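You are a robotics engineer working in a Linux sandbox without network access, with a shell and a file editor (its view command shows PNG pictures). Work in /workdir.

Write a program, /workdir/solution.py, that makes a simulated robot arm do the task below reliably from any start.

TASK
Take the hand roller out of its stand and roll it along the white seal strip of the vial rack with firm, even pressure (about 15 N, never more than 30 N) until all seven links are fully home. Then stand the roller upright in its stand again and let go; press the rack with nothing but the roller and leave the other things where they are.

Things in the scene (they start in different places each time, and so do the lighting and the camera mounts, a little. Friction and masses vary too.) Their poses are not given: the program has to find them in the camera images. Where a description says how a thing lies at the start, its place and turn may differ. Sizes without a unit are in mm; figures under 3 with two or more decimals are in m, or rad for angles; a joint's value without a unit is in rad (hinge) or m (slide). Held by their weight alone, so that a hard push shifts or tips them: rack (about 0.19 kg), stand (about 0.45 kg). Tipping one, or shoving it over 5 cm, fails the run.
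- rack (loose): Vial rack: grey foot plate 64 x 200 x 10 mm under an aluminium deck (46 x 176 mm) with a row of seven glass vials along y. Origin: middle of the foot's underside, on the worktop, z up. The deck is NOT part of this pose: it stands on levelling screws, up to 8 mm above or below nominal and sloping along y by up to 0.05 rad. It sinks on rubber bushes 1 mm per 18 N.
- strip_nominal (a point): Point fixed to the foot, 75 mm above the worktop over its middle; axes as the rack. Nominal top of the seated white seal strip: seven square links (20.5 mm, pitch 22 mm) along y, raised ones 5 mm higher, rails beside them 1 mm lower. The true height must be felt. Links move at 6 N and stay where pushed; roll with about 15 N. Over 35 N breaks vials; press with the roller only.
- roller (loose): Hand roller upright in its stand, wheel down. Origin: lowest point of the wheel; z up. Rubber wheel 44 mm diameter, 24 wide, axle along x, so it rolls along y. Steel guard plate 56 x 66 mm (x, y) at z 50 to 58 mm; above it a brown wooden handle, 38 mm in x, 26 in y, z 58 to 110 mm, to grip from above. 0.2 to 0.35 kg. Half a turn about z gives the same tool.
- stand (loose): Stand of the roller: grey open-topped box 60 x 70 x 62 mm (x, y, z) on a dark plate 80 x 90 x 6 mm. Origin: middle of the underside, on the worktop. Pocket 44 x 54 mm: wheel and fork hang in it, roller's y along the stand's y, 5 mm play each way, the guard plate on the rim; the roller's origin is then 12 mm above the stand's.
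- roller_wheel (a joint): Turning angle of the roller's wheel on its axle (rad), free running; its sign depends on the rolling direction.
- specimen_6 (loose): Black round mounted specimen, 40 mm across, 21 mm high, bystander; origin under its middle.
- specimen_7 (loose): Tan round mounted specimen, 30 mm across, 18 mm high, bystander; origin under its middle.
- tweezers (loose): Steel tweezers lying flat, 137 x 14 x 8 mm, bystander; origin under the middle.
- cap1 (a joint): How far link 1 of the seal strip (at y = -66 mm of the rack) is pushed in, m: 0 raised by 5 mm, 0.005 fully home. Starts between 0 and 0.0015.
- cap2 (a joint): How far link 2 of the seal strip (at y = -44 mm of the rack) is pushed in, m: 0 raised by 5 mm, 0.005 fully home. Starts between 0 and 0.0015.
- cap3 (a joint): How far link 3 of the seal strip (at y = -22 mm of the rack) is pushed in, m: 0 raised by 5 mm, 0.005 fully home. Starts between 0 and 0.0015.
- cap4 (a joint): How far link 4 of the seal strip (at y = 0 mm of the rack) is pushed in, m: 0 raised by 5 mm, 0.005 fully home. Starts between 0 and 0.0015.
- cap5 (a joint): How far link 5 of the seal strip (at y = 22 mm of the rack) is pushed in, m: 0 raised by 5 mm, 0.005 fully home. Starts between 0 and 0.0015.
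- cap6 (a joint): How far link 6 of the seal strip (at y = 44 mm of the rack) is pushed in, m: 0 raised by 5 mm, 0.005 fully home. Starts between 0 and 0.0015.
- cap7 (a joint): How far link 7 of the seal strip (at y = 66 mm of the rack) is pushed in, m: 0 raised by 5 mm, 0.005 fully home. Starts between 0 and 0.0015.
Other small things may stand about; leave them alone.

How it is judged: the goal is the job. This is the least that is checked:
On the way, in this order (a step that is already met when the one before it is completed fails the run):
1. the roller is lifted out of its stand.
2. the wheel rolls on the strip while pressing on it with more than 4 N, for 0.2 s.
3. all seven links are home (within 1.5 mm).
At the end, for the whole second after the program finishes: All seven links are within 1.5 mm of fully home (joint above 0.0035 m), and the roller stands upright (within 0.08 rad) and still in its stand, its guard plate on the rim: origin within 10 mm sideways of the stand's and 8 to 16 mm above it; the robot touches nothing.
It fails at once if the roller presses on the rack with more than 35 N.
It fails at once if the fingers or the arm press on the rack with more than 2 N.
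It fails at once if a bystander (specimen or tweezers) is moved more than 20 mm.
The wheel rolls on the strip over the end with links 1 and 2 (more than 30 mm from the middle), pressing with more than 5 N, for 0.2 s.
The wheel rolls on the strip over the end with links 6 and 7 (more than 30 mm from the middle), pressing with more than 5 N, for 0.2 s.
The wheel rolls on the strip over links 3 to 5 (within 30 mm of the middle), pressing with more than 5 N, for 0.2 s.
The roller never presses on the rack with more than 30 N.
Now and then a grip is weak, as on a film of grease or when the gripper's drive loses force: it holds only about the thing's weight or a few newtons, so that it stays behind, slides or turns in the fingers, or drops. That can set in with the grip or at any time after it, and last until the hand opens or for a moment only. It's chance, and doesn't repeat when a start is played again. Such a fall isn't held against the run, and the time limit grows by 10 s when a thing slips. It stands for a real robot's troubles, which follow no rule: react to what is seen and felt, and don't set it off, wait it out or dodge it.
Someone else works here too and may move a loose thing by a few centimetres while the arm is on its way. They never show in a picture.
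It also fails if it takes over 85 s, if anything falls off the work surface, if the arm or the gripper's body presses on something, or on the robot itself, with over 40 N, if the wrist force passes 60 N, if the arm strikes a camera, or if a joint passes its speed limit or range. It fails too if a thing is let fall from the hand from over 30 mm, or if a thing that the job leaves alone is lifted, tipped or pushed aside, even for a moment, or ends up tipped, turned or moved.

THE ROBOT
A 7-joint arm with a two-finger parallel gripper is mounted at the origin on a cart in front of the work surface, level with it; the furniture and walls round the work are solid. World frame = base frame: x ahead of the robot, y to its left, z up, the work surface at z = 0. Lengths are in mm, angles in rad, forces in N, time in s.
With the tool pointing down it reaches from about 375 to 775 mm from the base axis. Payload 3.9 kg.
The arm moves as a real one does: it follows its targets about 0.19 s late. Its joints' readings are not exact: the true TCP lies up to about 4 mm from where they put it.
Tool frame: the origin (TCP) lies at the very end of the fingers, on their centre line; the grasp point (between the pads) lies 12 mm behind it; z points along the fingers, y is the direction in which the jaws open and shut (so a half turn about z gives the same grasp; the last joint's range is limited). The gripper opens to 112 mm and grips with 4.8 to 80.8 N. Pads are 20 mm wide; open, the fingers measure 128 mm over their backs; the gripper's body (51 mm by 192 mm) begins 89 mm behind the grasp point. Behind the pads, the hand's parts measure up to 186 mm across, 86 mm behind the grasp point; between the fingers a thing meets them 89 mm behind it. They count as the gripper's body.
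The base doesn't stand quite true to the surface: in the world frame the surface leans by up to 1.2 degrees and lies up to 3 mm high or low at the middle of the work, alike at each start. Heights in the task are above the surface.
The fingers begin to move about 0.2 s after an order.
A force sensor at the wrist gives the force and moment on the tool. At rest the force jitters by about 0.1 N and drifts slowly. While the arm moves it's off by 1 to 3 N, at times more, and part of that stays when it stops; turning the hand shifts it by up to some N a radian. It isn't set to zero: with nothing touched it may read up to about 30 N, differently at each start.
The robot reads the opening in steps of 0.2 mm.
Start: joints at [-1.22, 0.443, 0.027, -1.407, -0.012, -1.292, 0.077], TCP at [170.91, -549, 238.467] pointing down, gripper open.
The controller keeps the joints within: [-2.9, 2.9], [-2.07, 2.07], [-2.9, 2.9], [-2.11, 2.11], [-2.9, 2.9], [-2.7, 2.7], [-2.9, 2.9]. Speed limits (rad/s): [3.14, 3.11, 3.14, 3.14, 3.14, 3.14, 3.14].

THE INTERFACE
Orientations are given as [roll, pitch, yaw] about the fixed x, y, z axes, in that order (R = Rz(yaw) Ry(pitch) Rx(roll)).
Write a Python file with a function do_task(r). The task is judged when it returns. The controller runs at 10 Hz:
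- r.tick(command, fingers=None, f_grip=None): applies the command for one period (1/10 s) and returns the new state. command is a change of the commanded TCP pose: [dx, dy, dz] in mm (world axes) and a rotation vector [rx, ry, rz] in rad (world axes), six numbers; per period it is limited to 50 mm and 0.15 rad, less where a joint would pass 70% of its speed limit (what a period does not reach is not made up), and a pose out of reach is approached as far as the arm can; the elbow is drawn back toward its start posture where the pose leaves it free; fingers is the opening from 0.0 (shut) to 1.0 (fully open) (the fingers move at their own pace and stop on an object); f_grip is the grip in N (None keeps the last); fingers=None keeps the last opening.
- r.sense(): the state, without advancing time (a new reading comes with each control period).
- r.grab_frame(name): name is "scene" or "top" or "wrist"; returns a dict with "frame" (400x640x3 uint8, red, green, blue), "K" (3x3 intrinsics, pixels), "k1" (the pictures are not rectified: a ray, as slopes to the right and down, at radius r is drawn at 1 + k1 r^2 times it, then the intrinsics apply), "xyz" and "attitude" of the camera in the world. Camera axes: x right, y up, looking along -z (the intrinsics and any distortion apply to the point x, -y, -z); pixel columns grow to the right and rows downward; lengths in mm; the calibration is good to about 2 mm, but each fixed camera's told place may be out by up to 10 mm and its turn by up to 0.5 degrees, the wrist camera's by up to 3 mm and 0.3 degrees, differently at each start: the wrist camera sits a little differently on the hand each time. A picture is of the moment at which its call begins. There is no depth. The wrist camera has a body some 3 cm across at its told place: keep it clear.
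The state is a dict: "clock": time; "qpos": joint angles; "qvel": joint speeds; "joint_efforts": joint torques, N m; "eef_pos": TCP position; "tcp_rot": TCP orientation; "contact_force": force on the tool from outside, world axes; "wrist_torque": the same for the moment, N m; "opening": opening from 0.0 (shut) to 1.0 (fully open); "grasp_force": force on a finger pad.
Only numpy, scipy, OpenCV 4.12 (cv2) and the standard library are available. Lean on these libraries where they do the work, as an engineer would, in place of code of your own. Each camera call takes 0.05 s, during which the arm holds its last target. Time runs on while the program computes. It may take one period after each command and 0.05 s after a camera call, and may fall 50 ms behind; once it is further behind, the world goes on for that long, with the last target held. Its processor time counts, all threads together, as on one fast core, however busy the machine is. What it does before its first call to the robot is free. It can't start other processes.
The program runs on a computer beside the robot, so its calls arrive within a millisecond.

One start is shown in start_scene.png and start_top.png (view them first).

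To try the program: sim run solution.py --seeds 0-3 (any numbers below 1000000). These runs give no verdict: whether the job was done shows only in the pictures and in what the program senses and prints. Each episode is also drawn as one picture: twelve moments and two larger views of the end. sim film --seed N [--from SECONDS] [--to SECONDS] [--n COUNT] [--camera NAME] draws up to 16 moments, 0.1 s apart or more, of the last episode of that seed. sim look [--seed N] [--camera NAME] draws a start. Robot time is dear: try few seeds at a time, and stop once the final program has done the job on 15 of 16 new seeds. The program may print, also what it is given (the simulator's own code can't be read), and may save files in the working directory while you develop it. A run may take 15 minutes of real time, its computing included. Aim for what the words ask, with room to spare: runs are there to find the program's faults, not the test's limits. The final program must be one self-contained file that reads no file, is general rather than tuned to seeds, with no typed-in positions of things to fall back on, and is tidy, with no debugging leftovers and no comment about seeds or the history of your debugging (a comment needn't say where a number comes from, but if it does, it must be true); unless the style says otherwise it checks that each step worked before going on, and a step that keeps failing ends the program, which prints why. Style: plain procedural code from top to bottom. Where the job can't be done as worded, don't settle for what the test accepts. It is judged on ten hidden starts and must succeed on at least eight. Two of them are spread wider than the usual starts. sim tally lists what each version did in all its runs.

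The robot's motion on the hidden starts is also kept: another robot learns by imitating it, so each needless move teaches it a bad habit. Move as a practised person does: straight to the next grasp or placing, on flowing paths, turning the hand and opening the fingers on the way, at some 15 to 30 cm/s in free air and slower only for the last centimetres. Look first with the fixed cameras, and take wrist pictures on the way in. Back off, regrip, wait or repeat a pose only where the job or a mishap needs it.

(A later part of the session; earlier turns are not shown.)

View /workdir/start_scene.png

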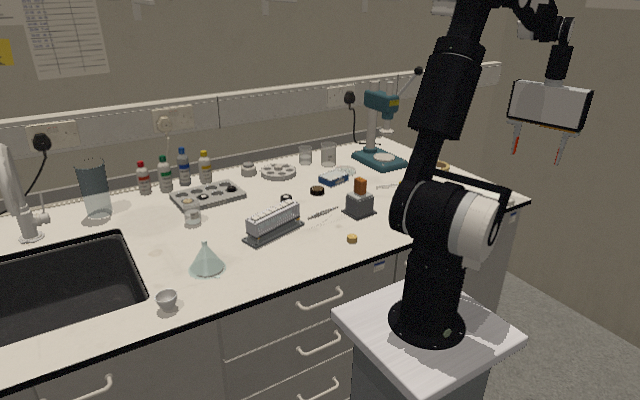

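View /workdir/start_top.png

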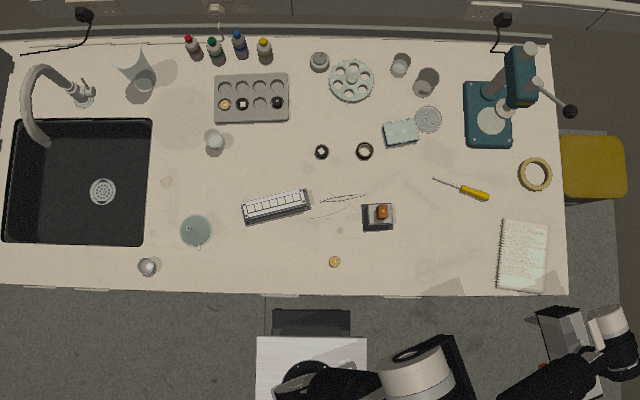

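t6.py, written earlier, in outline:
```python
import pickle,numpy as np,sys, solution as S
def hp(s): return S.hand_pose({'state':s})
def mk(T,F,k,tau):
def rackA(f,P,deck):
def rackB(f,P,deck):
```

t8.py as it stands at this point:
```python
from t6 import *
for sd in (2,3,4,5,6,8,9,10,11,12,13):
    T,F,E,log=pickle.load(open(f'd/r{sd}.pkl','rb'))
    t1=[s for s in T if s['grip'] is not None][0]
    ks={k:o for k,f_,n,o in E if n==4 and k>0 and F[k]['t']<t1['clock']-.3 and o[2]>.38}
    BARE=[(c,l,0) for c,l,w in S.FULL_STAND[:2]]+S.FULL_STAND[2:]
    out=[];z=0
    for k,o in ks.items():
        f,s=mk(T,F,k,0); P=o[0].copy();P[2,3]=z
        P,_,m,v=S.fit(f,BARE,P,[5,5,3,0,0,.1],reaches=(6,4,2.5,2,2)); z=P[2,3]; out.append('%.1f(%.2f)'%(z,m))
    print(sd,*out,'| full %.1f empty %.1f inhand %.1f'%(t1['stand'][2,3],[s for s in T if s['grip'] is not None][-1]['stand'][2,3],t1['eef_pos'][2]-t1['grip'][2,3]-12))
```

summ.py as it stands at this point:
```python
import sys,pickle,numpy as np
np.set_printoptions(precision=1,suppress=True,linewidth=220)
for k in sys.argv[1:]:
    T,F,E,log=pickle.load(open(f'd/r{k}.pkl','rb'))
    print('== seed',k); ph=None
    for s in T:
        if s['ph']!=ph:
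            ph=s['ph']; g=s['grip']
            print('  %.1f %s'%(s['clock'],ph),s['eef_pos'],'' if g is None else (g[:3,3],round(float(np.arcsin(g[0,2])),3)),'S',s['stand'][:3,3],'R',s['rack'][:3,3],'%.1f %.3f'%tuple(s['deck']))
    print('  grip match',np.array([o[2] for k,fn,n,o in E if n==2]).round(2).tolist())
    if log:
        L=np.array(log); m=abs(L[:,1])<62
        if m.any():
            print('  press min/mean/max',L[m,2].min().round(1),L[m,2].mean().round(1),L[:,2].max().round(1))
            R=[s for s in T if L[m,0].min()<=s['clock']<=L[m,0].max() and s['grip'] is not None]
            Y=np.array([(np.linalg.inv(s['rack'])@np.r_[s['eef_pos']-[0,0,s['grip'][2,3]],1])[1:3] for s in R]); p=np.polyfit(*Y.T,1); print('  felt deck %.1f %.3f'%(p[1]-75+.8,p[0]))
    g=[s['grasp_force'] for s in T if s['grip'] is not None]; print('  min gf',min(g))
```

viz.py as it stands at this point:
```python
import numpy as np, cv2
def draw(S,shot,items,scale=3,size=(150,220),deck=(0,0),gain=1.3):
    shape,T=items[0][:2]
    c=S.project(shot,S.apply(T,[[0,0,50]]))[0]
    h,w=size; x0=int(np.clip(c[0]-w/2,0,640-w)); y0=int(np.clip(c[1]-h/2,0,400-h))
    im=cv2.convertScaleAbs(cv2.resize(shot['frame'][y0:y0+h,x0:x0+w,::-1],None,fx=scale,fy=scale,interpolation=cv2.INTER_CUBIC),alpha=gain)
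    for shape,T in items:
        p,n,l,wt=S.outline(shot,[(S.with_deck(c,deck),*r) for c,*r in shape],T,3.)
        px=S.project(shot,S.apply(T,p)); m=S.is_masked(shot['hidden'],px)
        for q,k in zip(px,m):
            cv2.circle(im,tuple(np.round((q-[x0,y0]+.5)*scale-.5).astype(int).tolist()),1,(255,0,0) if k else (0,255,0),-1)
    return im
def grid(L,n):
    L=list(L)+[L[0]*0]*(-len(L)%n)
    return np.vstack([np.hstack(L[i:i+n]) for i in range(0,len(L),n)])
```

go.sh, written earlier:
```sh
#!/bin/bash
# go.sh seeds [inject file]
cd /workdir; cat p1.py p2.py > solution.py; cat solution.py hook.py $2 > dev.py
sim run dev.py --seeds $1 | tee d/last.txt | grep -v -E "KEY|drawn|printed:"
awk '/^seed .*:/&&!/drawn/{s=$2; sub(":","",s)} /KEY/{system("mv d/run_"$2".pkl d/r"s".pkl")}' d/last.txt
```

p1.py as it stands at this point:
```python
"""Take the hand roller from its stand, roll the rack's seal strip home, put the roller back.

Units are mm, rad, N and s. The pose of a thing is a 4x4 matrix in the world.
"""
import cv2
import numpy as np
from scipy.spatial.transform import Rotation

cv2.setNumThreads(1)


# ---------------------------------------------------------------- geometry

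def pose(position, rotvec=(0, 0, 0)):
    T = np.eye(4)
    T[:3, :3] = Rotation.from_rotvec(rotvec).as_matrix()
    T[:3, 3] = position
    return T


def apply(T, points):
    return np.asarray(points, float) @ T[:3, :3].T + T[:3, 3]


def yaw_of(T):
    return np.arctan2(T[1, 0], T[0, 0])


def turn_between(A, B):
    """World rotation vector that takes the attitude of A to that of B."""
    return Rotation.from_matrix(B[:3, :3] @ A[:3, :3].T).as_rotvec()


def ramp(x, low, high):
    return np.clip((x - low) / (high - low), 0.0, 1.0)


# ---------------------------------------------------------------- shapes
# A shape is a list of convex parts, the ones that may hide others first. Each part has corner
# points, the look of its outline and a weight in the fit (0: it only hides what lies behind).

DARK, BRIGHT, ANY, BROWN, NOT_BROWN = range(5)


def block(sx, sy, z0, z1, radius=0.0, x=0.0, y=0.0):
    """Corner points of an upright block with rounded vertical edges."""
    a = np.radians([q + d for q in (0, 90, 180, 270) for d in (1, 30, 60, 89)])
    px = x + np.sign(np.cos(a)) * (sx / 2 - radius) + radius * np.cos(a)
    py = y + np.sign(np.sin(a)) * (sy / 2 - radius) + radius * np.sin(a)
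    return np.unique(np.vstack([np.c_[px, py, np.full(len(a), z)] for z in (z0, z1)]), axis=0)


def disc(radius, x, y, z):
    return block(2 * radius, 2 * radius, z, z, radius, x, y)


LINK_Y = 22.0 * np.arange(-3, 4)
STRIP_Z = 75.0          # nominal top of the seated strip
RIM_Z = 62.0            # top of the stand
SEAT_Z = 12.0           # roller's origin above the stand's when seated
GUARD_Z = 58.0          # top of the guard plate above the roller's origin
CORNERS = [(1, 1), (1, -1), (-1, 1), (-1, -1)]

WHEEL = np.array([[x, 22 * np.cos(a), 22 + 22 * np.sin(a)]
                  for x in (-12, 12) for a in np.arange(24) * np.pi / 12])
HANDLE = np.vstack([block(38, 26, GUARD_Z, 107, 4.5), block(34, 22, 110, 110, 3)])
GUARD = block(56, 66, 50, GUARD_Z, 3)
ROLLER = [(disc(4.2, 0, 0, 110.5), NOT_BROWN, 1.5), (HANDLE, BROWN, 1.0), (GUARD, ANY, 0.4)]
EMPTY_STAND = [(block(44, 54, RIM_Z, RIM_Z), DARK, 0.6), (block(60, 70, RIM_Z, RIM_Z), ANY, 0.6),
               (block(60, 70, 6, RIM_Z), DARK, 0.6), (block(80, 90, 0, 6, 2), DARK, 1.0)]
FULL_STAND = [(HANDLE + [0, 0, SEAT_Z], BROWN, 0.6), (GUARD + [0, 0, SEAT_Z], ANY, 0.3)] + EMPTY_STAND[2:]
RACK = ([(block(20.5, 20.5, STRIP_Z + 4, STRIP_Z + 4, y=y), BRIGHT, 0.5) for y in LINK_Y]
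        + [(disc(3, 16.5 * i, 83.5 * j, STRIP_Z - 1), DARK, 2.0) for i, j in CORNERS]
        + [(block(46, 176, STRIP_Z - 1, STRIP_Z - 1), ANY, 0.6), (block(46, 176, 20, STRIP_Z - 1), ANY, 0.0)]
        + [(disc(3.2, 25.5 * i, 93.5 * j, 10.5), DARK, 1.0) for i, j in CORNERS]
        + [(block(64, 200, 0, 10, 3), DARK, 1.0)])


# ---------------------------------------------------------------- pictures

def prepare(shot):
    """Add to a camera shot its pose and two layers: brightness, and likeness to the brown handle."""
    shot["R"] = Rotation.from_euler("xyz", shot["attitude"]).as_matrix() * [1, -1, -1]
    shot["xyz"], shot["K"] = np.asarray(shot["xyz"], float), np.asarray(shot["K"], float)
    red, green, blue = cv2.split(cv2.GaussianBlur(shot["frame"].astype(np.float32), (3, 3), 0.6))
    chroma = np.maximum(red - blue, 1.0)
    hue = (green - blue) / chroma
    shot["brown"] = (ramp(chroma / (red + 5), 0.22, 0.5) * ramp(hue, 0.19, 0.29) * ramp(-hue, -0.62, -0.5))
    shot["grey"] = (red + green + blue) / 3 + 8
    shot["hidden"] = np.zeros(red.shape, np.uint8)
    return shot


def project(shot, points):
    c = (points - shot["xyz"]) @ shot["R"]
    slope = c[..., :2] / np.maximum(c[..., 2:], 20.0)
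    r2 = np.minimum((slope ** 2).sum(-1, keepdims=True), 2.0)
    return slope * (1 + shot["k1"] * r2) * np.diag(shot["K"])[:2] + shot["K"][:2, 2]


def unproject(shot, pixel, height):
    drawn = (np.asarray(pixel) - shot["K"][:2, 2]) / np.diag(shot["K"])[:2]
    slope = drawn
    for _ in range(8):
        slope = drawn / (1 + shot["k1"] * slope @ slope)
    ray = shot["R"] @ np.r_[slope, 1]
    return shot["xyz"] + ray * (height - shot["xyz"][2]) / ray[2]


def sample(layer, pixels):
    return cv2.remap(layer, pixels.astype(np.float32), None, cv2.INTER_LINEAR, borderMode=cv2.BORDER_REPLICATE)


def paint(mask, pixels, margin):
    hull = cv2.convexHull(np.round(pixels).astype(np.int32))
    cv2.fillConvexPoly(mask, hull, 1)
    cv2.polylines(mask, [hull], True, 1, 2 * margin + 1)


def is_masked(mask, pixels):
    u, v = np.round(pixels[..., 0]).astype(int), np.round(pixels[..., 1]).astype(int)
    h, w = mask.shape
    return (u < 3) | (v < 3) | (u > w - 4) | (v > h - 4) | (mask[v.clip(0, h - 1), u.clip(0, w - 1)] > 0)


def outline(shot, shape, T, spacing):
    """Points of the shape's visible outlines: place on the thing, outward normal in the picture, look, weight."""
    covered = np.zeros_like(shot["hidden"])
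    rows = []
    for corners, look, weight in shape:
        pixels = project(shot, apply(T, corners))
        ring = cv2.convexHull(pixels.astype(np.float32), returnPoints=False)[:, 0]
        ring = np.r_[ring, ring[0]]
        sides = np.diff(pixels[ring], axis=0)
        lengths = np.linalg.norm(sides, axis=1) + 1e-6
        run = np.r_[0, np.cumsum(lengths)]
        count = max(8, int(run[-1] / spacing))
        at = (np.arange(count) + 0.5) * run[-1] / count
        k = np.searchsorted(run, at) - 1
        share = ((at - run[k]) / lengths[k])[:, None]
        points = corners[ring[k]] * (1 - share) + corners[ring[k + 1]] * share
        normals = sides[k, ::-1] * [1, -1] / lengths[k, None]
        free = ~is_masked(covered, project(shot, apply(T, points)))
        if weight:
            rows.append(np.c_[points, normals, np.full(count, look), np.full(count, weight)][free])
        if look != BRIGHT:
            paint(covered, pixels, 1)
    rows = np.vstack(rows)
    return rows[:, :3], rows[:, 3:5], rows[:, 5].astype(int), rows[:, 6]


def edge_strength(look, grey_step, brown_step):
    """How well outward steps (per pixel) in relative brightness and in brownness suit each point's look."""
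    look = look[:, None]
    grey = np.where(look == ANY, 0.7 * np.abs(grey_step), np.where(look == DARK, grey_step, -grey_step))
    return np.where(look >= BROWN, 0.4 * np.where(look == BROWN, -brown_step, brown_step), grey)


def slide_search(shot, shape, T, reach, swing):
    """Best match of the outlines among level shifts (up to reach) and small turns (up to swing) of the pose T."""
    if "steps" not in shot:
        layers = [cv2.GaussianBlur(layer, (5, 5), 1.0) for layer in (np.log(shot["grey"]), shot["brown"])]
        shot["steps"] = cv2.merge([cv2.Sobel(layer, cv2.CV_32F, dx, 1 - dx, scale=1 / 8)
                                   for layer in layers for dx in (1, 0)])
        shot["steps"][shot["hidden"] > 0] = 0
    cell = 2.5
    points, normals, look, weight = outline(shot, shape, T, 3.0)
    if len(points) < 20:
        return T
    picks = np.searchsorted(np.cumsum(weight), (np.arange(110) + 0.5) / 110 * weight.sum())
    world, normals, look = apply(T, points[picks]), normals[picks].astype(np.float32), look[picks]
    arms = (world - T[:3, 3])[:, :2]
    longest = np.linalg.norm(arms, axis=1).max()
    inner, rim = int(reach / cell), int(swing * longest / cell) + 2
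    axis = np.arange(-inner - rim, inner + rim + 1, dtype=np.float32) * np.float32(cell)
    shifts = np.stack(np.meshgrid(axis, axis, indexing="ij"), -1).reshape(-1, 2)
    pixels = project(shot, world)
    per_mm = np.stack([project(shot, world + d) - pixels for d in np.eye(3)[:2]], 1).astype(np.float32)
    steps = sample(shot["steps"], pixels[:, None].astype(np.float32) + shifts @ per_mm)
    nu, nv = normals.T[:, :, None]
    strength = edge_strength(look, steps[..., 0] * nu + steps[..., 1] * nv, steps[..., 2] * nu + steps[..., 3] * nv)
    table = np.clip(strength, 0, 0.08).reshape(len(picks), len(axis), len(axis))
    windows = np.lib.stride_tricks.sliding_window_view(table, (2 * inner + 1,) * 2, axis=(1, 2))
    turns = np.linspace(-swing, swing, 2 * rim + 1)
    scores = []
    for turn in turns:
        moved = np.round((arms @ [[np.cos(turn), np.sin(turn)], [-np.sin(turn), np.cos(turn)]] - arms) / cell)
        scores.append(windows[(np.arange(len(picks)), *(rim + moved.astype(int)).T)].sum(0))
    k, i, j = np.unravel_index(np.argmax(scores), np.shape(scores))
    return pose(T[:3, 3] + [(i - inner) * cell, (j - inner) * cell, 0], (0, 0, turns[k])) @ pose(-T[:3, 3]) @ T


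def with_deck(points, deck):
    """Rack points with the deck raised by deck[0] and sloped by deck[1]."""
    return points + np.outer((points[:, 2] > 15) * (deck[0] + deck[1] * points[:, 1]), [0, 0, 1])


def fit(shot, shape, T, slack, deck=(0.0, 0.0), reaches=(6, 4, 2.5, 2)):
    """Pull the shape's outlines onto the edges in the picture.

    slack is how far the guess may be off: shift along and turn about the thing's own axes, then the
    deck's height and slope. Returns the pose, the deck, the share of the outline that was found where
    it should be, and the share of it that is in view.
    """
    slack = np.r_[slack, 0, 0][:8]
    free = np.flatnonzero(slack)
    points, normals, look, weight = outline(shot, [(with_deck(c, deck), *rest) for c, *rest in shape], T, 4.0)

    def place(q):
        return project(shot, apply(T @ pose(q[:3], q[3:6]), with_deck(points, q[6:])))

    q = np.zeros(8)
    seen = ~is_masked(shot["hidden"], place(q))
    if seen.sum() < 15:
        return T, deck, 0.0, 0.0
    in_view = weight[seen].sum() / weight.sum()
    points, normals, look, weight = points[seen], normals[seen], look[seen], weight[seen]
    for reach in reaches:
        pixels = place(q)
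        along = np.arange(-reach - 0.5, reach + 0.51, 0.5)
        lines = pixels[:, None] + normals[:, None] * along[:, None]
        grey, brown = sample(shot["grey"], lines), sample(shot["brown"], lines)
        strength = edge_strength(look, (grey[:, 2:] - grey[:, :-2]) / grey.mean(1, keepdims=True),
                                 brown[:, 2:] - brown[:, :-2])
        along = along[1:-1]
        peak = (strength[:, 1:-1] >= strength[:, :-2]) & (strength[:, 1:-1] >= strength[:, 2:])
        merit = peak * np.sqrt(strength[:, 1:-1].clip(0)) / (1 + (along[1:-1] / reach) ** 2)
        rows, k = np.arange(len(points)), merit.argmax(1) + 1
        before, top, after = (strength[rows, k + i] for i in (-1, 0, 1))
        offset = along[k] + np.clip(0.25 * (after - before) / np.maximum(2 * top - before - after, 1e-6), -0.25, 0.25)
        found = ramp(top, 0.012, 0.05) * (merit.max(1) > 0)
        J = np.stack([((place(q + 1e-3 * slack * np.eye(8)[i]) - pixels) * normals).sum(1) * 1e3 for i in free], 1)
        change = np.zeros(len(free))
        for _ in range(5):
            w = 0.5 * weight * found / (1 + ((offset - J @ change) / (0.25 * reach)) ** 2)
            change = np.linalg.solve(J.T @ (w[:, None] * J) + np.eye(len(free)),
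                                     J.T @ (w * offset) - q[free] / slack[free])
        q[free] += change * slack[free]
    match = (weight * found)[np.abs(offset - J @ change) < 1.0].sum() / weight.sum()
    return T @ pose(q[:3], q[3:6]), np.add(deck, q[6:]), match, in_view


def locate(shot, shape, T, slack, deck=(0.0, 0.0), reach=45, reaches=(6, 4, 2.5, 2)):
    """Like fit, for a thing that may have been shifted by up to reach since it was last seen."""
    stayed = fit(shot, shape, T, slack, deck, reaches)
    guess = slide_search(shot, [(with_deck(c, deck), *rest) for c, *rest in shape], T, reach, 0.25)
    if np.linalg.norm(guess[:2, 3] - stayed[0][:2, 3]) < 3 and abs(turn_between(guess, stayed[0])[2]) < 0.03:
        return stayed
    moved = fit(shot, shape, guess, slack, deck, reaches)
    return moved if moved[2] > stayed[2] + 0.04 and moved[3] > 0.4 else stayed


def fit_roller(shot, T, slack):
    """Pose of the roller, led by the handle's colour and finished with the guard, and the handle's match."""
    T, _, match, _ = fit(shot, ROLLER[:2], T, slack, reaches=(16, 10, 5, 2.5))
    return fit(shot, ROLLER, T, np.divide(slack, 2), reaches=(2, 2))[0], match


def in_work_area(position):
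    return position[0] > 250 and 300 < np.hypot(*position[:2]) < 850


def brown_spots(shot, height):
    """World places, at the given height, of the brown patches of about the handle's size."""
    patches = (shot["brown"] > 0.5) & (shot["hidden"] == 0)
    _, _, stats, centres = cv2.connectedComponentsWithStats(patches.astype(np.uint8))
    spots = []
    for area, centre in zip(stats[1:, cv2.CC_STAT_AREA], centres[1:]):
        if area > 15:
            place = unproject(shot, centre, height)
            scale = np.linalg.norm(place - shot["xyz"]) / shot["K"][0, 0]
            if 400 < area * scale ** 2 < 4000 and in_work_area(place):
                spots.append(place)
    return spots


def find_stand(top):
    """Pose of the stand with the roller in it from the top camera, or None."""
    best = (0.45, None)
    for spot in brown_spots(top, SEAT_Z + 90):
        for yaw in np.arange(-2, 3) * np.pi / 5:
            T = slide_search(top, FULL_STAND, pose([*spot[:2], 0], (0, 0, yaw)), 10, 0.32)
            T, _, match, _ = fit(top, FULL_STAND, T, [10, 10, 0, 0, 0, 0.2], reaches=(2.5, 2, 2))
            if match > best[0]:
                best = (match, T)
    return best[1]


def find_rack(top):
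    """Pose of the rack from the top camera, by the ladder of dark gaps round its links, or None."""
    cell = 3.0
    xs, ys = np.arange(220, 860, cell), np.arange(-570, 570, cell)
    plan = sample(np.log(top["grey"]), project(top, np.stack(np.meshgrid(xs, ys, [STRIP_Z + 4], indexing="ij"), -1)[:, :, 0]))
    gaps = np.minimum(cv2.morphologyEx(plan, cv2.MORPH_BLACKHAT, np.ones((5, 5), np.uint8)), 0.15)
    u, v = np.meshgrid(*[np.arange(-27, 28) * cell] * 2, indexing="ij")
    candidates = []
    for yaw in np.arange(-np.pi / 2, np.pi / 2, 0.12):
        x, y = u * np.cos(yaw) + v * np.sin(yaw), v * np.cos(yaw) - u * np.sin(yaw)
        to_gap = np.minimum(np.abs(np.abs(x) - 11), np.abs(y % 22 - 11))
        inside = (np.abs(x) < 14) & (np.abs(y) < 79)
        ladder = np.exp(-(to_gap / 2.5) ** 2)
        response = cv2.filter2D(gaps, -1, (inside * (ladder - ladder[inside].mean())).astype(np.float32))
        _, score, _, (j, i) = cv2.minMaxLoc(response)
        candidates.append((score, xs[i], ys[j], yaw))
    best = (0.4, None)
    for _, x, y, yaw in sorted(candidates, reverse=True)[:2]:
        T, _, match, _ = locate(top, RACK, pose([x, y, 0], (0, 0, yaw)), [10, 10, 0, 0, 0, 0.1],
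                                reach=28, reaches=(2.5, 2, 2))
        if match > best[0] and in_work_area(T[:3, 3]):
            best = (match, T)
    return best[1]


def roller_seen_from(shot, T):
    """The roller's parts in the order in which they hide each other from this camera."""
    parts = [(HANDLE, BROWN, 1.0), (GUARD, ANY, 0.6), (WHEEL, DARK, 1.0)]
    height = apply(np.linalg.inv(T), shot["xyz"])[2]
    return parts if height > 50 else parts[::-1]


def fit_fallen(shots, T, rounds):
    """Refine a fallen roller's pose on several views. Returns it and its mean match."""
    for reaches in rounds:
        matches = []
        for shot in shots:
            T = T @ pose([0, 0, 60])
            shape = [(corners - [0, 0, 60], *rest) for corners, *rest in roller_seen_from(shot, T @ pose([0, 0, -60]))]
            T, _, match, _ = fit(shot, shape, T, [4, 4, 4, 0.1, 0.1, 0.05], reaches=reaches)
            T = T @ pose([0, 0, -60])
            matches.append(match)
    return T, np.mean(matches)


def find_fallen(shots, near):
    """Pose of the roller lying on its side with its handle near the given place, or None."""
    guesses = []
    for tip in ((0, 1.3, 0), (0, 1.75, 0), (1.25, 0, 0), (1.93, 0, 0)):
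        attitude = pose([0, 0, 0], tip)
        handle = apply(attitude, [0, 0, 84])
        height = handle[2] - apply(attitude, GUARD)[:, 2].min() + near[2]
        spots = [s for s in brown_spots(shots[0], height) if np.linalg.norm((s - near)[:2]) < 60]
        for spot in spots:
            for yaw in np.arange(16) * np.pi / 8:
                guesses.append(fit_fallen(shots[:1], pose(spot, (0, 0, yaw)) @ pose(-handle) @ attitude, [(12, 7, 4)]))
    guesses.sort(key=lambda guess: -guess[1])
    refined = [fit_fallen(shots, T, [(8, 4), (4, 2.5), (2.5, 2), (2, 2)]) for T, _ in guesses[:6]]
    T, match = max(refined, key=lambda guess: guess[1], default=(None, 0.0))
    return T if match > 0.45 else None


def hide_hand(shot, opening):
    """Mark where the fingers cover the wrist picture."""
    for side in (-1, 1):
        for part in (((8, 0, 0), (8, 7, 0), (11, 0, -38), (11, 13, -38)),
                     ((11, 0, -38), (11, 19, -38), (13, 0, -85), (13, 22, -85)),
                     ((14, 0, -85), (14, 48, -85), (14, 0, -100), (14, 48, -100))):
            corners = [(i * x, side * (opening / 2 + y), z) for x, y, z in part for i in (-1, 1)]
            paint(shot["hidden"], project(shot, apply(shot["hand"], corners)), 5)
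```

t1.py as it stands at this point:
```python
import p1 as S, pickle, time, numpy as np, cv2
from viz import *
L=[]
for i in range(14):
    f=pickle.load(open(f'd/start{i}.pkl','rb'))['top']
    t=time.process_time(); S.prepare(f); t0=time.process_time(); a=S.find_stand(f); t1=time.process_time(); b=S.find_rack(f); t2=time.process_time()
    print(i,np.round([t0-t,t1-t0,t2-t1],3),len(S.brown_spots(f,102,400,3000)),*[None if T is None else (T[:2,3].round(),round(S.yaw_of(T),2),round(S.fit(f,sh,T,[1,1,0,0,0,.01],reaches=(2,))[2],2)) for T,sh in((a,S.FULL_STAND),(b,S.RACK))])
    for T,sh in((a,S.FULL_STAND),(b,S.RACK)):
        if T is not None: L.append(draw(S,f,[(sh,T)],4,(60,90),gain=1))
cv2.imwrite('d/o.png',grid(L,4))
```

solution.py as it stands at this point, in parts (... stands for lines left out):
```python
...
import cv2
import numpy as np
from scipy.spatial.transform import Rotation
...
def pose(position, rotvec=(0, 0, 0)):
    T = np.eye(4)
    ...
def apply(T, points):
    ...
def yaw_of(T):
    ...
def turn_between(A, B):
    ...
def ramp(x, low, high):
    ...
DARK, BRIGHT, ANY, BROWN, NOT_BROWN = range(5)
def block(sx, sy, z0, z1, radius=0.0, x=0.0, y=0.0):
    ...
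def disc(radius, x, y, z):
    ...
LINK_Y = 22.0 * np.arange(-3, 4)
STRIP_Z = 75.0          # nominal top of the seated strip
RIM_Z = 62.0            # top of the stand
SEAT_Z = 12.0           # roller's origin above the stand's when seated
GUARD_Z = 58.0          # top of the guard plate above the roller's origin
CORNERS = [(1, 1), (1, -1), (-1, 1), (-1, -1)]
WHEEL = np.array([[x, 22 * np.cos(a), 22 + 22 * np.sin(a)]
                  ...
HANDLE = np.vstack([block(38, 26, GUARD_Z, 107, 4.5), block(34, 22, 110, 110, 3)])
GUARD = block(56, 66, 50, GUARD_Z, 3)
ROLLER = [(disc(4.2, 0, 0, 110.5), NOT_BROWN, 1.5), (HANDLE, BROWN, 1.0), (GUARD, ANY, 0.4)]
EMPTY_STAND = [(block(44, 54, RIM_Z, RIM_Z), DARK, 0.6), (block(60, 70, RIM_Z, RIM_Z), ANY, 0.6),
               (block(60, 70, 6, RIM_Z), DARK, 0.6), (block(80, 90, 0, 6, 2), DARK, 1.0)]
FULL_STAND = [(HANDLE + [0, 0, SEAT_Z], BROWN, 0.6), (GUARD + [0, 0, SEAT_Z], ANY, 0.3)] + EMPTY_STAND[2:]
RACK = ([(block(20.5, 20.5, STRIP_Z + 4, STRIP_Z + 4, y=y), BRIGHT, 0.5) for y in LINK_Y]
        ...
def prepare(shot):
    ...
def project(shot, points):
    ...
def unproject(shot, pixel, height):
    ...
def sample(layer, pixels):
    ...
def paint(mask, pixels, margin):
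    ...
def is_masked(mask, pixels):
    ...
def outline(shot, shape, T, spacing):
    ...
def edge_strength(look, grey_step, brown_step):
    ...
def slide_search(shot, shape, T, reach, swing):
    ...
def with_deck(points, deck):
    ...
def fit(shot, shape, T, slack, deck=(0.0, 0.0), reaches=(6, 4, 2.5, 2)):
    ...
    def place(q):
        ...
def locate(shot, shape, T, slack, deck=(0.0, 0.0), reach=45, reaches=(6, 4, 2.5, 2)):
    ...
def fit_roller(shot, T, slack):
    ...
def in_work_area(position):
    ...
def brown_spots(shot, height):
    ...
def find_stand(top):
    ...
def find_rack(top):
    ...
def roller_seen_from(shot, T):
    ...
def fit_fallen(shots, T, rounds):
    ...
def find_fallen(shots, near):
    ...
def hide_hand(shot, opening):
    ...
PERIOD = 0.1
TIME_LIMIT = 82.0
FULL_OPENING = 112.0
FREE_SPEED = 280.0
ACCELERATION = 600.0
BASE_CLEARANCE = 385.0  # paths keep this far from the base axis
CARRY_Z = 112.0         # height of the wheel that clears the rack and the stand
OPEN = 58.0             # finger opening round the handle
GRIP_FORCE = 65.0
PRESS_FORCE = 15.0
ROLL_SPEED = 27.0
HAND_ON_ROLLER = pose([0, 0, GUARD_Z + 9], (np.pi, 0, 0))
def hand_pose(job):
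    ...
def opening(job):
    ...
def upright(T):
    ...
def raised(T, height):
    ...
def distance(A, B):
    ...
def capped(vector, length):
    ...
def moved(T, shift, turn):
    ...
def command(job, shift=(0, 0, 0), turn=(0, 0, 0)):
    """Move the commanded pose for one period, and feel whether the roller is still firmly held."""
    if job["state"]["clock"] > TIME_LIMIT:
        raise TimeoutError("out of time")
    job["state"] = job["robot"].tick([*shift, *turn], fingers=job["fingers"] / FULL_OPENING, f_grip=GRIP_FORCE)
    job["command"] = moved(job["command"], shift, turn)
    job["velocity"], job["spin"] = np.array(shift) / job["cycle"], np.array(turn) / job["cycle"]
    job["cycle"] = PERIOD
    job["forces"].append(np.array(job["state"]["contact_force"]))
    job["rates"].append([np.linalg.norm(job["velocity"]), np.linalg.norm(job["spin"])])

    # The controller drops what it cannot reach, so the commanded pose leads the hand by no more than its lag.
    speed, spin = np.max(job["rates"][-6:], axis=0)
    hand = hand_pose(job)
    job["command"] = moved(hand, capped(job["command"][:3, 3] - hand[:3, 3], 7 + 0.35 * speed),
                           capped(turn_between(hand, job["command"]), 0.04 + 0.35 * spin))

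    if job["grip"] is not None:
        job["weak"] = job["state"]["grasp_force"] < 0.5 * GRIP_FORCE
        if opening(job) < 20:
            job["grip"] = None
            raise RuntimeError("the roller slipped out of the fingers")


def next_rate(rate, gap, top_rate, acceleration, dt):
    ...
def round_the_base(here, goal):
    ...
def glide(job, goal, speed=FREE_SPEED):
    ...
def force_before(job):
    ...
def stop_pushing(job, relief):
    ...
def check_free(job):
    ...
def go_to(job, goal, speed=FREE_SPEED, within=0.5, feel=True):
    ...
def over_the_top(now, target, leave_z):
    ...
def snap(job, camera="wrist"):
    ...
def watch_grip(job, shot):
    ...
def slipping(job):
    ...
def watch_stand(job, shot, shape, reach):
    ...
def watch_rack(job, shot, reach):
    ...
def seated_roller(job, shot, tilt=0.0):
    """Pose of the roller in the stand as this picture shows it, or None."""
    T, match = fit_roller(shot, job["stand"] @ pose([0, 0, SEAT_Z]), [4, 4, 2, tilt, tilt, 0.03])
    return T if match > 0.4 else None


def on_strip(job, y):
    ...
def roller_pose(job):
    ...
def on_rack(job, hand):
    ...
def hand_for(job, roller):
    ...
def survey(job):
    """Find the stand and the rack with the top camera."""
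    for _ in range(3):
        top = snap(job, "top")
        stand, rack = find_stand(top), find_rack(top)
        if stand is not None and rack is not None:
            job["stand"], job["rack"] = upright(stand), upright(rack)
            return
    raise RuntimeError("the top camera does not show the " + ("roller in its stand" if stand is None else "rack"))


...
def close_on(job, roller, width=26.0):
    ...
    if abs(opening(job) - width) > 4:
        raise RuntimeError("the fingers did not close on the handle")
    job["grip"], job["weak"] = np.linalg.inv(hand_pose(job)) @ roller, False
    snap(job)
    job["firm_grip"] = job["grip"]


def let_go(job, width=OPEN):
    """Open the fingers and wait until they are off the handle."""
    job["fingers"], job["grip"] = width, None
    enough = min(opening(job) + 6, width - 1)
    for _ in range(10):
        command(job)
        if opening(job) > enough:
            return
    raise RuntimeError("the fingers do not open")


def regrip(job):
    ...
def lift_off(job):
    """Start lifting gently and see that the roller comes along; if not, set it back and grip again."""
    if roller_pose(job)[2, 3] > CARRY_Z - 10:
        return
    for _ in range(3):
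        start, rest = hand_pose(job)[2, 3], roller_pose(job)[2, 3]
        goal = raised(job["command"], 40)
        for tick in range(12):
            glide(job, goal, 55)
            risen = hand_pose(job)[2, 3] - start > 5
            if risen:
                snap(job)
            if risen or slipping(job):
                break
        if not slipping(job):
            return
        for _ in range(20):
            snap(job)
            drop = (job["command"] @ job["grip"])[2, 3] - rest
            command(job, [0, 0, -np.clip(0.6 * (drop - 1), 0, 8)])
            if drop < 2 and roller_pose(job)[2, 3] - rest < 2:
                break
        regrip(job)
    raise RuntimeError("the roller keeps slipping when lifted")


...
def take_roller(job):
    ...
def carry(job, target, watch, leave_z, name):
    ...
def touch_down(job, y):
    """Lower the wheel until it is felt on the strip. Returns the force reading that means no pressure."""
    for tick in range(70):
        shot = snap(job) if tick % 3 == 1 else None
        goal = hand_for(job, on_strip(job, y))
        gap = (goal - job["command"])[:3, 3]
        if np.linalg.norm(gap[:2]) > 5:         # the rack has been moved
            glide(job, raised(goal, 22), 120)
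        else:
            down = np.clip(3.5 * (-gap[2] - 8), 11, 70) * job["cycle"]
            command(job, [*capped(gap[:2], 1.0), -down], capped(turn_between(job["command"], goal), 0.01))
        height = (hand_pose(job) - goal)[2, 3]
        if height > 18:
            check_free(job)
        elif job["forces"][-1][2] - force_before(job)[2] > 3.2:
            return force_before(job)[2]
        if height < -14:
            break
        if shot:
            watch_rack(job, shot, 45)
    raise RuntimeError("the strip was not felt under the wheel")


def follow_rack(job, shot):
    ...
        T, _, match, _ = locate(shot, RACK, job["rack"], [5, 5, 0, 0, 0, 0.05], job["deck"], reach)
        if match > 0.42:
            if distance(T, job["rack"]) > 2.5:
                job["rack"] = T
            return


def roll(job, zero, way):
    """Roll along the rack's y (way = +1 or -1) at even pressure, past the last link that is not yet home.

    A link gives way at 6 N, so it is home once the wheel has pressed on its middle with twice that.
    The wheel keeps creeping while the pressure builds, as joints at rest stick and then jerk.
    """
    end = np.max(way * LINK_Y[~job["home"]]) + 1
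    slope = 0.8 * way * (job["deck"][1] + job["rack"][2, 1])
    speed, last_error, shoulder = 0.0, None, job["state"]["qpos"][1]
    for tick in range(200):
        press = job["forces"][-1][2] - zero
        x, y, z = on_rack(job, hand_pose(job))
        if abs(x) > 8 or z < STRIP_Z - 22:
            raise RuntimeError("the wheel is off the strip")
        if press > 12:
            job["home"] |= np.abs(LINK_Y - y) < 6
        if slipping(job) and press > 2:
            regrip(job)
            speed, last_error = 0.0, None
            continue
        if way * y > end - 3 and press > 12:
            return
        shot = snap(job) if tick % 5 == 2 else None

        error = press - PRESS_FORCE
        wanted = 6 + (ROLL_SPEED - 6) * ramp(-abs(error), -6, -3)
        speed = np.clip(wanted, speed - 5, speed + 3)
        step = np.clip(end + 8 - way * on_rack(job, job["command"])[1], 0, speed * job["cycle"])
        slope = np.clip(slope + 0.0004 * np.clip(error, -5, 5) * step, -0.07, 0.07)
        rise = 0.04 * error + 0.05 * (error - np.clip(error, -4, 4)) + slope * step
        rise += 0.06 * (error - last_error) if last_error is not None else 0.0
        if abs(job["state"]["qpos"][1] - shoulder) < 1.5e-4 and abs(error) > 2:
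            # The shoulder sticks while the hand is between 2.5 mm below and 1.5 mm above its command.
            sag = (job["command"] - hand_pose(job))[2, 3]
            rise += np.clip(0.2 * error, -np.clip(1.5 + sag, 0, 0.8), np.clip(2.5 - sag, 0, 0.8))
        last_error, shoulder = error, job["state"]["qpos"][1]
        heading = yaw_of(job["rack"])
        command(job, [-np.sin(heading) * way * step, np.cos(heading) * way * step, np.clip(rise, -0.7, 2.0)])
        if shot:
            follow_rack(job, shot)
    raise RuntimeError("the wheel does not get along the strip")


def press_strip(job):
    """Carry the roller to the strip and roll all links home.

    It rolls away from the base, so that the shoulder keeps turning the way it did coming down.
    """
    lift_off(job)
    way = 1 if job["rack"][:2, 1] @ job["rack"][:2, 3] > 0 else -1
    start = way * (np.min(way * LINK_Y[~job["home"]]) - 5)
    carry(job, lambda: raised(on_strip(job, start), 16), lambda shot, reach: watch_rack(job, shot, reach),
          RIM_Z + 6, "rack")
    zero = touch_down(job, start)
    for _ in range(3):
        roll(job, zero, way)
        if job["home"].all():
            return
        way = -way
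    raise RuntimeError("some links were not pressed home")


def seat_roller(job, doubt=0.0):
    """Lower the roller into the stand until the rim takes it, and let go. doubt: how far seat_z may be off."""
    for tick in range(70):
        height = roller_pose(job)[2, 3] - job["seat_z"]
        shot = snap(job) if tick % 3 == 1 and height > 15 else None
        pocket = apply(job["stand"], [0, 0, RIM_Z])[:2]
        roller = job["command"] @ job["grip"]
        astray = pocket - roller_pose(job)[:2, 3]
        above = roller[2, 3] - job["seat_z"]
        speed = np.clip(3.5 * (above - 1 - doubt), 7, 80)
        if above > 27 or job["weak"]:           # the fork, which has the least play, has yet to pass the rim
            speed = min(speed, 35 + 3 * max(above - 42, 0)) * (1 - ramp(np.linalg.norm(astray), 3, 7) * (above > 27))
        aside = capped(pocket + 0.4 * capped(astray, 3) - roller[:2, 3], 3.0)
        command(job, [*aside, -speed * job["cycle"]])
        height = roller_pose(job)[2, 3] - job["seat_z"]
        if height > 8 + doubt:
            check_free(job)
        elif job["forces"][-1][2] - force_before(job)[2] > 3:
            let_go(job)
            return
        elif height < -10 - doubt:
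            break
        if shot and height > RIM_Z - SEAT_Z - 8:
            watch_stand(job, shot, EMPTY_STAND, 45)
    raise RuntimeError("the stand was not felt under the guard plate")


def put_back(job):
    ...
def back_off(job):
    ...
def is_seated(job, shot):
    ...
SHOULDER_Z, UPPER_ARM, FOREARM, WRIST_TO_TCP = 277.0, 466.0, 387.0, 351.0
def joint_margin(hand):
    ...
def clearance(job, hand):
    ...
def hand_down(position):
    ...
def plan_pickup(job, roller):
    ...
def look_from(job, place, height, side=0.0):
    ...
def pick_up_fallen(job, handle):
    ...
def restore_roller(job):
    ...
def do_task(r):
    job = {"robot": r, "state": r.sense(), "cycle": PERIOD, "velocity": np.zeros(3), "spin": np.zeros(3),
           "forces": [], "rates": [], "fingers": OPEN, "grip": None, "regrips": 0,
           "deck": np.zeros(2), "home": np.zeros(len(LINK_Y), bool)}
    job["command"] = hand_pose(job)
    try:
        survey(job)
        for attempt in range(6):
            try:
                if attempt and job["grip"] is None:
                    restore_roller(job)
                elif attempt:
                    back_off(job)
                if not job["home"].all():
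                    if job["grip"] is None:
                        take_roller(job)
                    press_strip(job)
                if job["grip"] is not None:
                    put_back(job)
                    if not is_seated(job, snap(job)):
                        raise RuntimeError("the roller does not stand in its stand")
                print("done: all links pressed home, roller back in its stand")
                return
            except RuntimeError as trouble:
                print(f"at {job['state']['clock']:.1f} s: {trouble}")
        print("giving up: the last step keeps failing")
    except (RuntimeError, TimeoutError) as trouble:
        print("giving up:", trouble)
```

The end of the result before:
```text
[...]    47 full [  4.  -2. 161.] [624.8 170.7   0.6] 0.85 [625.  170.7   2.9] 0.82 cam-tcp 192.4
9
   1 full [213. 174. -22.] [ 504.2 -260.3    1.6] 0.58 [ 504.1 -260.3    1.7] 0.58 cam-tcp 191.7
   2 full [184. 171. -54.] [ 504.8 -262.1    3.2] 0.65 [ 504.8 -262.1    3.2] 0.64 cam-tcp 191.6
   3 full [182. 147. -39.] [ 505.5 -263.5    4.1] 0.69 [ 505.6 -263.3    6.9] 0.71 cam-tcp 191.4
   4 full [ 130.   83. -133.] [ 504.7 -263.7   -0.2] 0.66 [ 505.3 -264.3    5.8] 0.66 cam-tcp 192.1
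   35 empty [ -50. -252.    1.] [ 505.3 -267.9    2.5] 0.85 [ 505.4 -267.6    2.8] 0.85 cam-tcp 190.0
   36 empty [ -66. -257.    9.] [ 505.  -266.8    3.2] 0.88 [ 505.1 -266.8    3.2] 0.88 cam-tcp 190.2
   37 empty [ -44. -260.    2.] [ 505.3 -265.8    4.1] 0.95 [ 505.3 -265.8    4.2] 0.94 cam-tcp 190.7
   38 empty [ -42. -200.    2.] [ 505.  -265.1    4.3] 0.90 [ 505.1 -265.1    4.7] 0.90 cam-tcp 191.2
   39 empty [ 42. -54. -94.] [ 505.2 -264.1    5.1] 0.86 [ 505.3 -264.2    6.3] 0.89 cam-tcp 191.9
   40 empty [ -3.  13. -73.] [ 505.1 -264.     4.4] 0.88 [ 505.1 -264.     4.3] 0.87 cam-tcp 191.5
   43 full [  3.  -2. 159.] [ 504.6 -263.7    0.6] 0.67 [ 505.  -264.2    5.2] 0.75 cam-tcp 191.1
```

```bash
cd /workdir; cat > t8.py <<'E'
from t6 import *
H,G,B,P_=S.FULL_STAND
V={'cur':S.FULL_STAND,'plate':[(H[0],H[1],0),(G[0],G[1],0),(B[0],B[1],0),P_],'plate+handle':[(H[0],H[1],.3),(G[0],G[1],0),(B[0],B[1],0),P_],
 'rim':[(H[0],H[1],.3),(S.block(56,66,70,70,3),S.BRIGHT,.3),B,P_]}
for nm,sh in V.items():
  e=[];ms=[]
  for sd in (2,3,4,5,6,8,9,10,11,12,13,14,15,16):
    T,F,E,log=pickle.load(open(f'd/r{sd}.pkl','rb'))
    t1=[s for s in T if s['grip'] is not None]
    ks={k:o for k,f_,n,o in E if n==4 and k>0 and F[k]['t']<t1[0]['clock']-.3 and o[2]>.38}
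    z=0
    for k,o in ks.items():
        f,s=mk(T,F,k,0); P=o[0].copy();P[2,3]=z
        P,_,m,v=S.fit(f,sh,P,[5,5,2.5,0,0,.1],reaches=(10,6,4,2.5,2)); z=P[2,3]; ms.append(m)
    e.append(z-t1[-1]['stand'][2,3])
  print(nm,np.array(e),np.percentile(ms,[0,10,50])*100)
E
python3 t8.py
```

```text
cur [-0.1 -1.7  1.7  0.1 -2.  -1.2 -1.2 -0.2 -5.2 -1.2 -1.3  1.5 -8.3 -1.5] [50.8 58.6 66.5]
plate [-0.7 -1.3 -0.4 -0.3 -2.3 -1.1 -1.2  0.1 -4.5 -1.1 -0.7 -1.5 -2.3 -3. ] [ 89.1  93.8 100. ]
plate+handle [-0.4 -1.8  0.1  0.1 -2.1 -1.4 -1.2 -0.6 -4.8 -1.1 -1.  -0.6 -4.4 -1.8] [68.3 76.  81.6]
rim [ 0.9 -1.   1.1  0.2 -0.7 -0.5  0.1  0.7 -2.8  0.5 -0.8  2.1 -3.1 -0.6] [47.8 56.6 62.6]
```

```bash
cd /workdir; python3 - <<'E'
def rep(a,b):
    global s
    assert a in s,a
    s=s.replace(a,b)
s=open('p1.py').read()
rep("FULL_STAND = [(HANDLE + [0, 0, SEAT_Z], BROWN, 0.6), (GUARD + [0, 0, SEAT_Z], ANY, 0.3)] + EMPTY_STAND[2:]",
"FULL_STAND = [(HANDLE + [0, 0, SEAT_Z], BROWN, 0.4),\n              (block(56, 66, SEAT_Z + GUARD_Z, SEAT_Z + GUARD_Z, 3), BRIGHT, 0.3)] + EMPTY_STAND[2:]")
open('p1.py','w').write(s)
s=open('p2.py').read()
rep("[4, 4, 2, tilt, tilt, 0.03])\n    return T if match > 0.4","[4, 4, 0.5 + 50 * tilt, tilt, tilt, 0.03])\n    return T if match > 0.27")
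rep("< 0.5 * GRIP_FORCE","< 0.7 * GRIP_FORCE")
rep('''            down = np.clip(3.5 * (-gap[2] - 8), 11, 70) * job["cycle"]
''','''            down = np.clip(0.35 * (-gap[2] - 8), creep, 7)
''')
rep('''    for tick in range(70):
        shot = snap(job) if tick % 3 == 1 else None
        goal = hand_for(job, on_strip(job, y))''','''    creep = 0.5 if job["touched"] else 1.1      # a raised link gives way, a seated one does not
    for tick in range(80):
        shot = snap(job) if tick % 3 == 1 else None
        goal = hand_for(job, on_strip(job, y))''')
rep('''            return force_before(job)[2]
''','''            job["touched"] = True
            return force_before(job)[2]
''')
rep('"regrips": 0,','"regrips": 0, "touched": False,')
rep('''        speed = np.clip(wanted, speed - 5, speed + 3)
''','''        if press < 3 or (~job["home"] & (np.abs(way * (y - LINK_Y) - 3) < 3) & (press < 12)).any():
            wanted = 0.0                        # wait for the pressure rather than leave a link behind
        speed = np.clip(wanted, speed - 7, speed + 3)
''')
rep("np.clip(rise, -0.7, 2.0)","np.clip(rise, -0.6 if press > 3 else -0.45, 2.0)")
rep('''    for _ in range(3):
        roll(job, zero, way)
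        if job["home"].all():
            return
        way = -way
    raise RuntimeError("some links were not pressed home")
''','''    roll(job, zero, way)
    if not job["home"].all():
        raise RuntimeError(f"links {np.flatnonzero(~job['home']) + 1} were not pressed home")
''')
rep("speed = np.clip(3.5 * (above - 1 - doubt), 7, 80)","speed = np.clip(3.5 * (above - 0.5 - doubt), 5, 80)")
rep('''            let_go(job)
            return''','''            let_go(job, relief=1.5)
            return''')
rep('''def let_go(job, width=OPEN):
    """Open the fingers and wait until they are off the handle."""''','''def let_go(job, width=OPEN, relief=0.0):
    """Open the fingers, easing the hand up by relief, and wait until they are off the handle."""''')
rep('''    for _ in range(10):
        command(job)
        if opening(job) > enough''','''    for tick in range(10):
        command(job, [0, 0, 0 if tick else relief])
        if opening(job) > enough''')
open('p2.py','w').write(s)
E
python3 t1.py 2>&1 | tail -1; sed -i 's/,len(S.brown_spots(f,102,400,3000))//; s/np.round(\[t0-t,t1-t0,t2-t1\],3),//' t1.py; python3 t1.py | sed 's/np.float64//g'
cat > inj_drop.py <<'E'
def _inject(s,ph,j,fi,fg):
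    if ph.endswith('carry') and s.n==0:
        p=j['state']['eef_pos']
        if np.linalg.norm(p[:2]-j['stand'][:2,3])>70: s.n=1
    if 0<s.n<4:
        s.n+=1; return .36,fg
    return fi,fg
E
./go.sh 0-1 inj_drop.py
```

```text
TypeError: brown_spots() takes 2 positional arguments but 4 were given
0 (array([ 521., -240.]), (-0.12), (0.88)) (array([577., 181.]), (-0.1), (0.86))
1 (array([494.,  93.]), (-0.06), (0.71)) (array([ 569., -178.]), (0.17), (0.88))
2 (array([ 556., -104.]), (-0.27), (0.8)) (array([542.,  93.]), (-0.32), (0.92))
3 (array([522.,  45.]), (-0.21), (0.83)) (array([ 507., -176.]), (0.42), (0.97))
4 (array([ 504., -280.]), (-0.21), (0.9)) (array([621.,  73.]), (-0.43), (0.89))
5 (array([456., 219.]), (-0.27), (0.83)) (array([ 535., -279.]), (-0.32), (0.89))
6 (array([588.,  98.]), (0.24), (0.69)) (array([ 410., -156.]), (-0.23), (0.89))
7 (array([ 530., -259.]), (0.21), (0.88)) (array([606., 198.]), (-0.03), (0.87))
8 (array([ 438., -110.]), (-0.08), (0.78)) (array([609.,  93.]), (-0.14), (0.88))
9 (array([ 513., -262.]), (-0.09), (0.82)) (array([551., 130.]), (0.61), (0.88))
10 (array([493., 216.]), (-0.2), (0.84)) (array([ 349., -270.]), (-0.36), (0.85))
11 (array([ 560., -236.]), (-0.21), (0.88)) (array([558., 193.]), (-0.38), (0.88))
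12 (array([399., 217.]), (-0.24), (0.79)) (array([ 450., -302.]), (-0.14), (0.88))
13 (array([667., 221.]), (-0.3), (0.91)) (array([ 533., -165.]), (-0.42), (0.94))
seed 0: ran (23.32 s, 2.02 s of it while the program computed)
  peaks (forces smoothed over 0.04 s; joint_speed as a share of its limit): {'wrist_N': 3.62, 'joint_speed': 0.21}
    at 5.3 s: the roller slipped out of the fingers
    at 8.1 s: the fallen roller lies where it cannot be picked up and stood upright
    at 11.5 s: the fallen roller lies where it cannot be picked up and stood upright
    at 14.8 s: the fallen roller lies where it cannot be picked up and stood upright
    at 18.1 s: the fallen roller lies where it cannot be picked up and stood upright
    at 21.5 s: the fallen roller lies where it cannot be picked up and stood upright
    giving up: the last step keeps failing
seed 1: ran (44.31 s, 0.26 s of it while the program computed)
  peaks (forces smoothed over 0.04 s; joint_speed as a share of its limit): {'wrist_N': 31.77, 'joint_speed': 0.36}
    at 6.3 s: the roller slipped out of the fingers
    done: all links pressed home, roller back in its stand
2 run
```

```bash
cd /workdir; python3 summ.py 1 | cut -c1-110; cat > vfall.py <<'E'
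import sys,pickle,numpy as np,cv2, solution as S
from t6 import mk
from viz import *
np.set_printoptions(precision=2,suppress=True,linewidth=220)
O=[]
for sd in sys.argv[1:]:
    T,F,E,log=pickle.load(open(f'd/r{sd}.pkl','rb'))
    ks=sorted({k for k,fn,n,o in E if fn=='fit_fallen'})
    if not ks: print(sd,'none'); continue
    shots=[mk(T,F,k,0)[0] for k in ks[:2]]; s=mk(T,F,ks[1],0)[1]
    sp=S.brown_spots(shots[0],30)
    R=S.find_fallen(shots,np.r_[sp[0][:2],s['stand'][2,3]-2])
    if R is None: print(sd,'not found'); R=S.pose(sp[0])
    print(sd,'match',S.fit_fallen(shots,R,[(2,)])[1],'pos',R[:3,3],'axes z',R[2,:3],'dir',R[:2,2],'low',min(S.apply(R,p)[:,2].min() for p in(S.GUARD,S.WHEEL,S.HANDLE)),'stand',s['stand'][:3,3],'rack',s['rack'][:3,3])
    pickle.dump((R,s['stand'],s['rack']),open(f'd/fall{sd}.pkl','wb'))
    for f in shots: O.append(draw(S,f,[(S.roller_seen_from(f,R),R)],2,(200,250)))
cv2.imwrite('d/o.png',grid(O,4))
E
python3 vfall.py 0 1; sim film --seed 1 --from 5.5 --to 26 --n 16
```

View /workdir/d/o.png

```text
== seed 1
  0.2 take_roller [ 170.8 -548.5  237.8]  S [493.9  92.8   0. ] R [ 568.8 -177.6    0. ] 0.0 0.000
  3.6 take_roller/close_on [497.   86.2  86.9]  S [500.5  85.3   4.3] R [ 568.8 -177.6    0. ] 0.0 0.000
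  4.2 press_strip/lift_off [495.   86.4  83.6] (array([ 0.7, -1.3, 72.7]), -0.001) S [500.5  85.3   4.3] R [ 5
  4.6 press_strip/carry [495.2  86.4  98.6] (array([ 0.7, -1.3, 72.7]), -0.001) S [500.5  85.3   4.3] R [ 568.
  6.0 press_strip/touch_down [ 562.6 -107.   188. ] (array([ 0.9, -1.1, 74. ]), -0.011) S [500.5  85.3   4.3] 
  6.4 restore_roller [ 562.6 -120.4  169.5]  S [500.5  85.3   4.3] R [ 576.1 -188.     2.7] 3.3 -0.010
  6.7 restore_roller/look_from [ 561.2 -122.   166.9]  S [496.3  85.7   2.2] R [ 576.1 -188.     2.7] 3.3 -0.0
  7.6 restore_roller/pick_up_fallen/look_from [ 527.9 -113.1  324.1]  S [497.4  86.5   1.9] R [ 576.1 -188.   
  10.1 restore_roller/pick_up_fallen [572.2  61.3 170.8]  S [498.3  84.    1.9] R [ 577.5 -189.6    1.9] 4.3 -
  14.7 restore_roller/pick_up_fallen/close_on [592.1 110.5  18. ]  S [498.3  84.    1.9] R [ 577.5 -189.6    1
  15.2 restore_roller/pick_up_fallen [591.3 109.2  14.6] (array([80.4, -0.5,  5.7]), -1.391) S [498.3  84.    
  21.9 restore_roller/pick_up_fallen/seat_roller [498.   74.3 157.4] (array([80.4, -0.5,  5.7]), -1.391) S [49
  23.3 restore_roller/pick_up_fallen/seat_roller/let_go [498.4  73.7 101. ]  S [498.4  82.6   3.7] R [ 577.5 -
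  23.6 restore_roller/pick_up_fallen [498.6  74.4  98.7]  S [498.4  82.6   3.7] R [ 577.5 -189.6    1.9] 4.3 -
  24.1 restore_roller/look_from [503.2 125.5 109.6]  S [498.4  82.6   3.7] R [ 577.5 -189.6    1.9] 4.3 -0.007
  26.8 take_roller [464.3  77.6 165.1]  S [500.   85.6   3.3] R [ 577.5 -189.6    1.9] 4.3 -0.007
  27.7 take_roller/close_on [496.8  88.8  85.4]  S [500.   85.8   4.1] R [ 577.5 -189.6    1.9] 4.3 -0.007
  28.3 press_strip/lift_off [496.2  86.9  81.6] (array([-0.9, -1.8, 70.6]), -0.0) S [500.   85.8   4.1] R [ 57
  28.8 press_strip/carry [495.   86.9 103.8] (array([-0.9, -1.8, 70.6]), -0.0) S [500.   85.8   4.1] R [ 577.5
  30.1 press_strip/touch_down [ 562.6 -111.   184.2] (array([-0.9, -1.8, 70.6]), -0.0) S [500.   85.8   4.1] R
  31.8 press_strip/roll [ 562.9 -120.1  153.2] (array([-0.9, -1.8, 70.6]), -0.0) S [500.   85.8   4.1] R [ 576
  38.0 put_back/lift_off [ 585.8 -253.4  150.6] (array([-0.9, -1.8, 70.6]), -0.0) S [500.   85.8   4.1] R [ 57
  38.5 put_back/carry [ 586.1 -254.7  165.5] (array([-0.9, -1.8, 70.6]), -0.0) S [500.   85.8   4.1] R [ 574.6
  40.1 put_back/seat_roller [499.9  79.7 163.3] (array([-0.9, -1.8, 70.6]), -0.0) S [499.5  85.4   2.3] R [ 57
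  42.2 put_back/seat_roller/let_go [498.7  84.1  81.9]  S [500.2  85.2   2.6] R [ 574.6 -186.2    3.7] 2.2 -0.
  42.5 put_back [498.4  84.   81.9]  S [500.2  85.2   2.6] R [ 574.6 -186.2    3.7] 2.2 -0.013
  grip match [0.64, 0.58, 0.52, 0.5, 0.84, 0.84, 0.87, 0.83, 0.88, 0.85, 0.85, 0.07, 0.1, 0.11, 0.0, 0.0, 0.67
  press min/mean/max 11.2 14.8 23.0
  felt deck 1.7 -0.006
  min gf 0.0
0 not found
0 match 0.11836301836232978 pos [562.44  63.68  30.  ] axes z [0. 0. 1.] dir [0. 0.] low 30.0 stand [ 518.89 -238.3     2.83] rack [567.22 186.66  -1.54]
1 match 0.4975455624214858 pos [560.86  39.22  51.86] axes z [-0.07  0.94 -0.34] dir [0.38 0.86] low -0.487019689675229 stand [498.3   84.03   1.91] rack [ 577.49 -189.63    1.92]
picture: /workdir/pics/part_1_1.png
```

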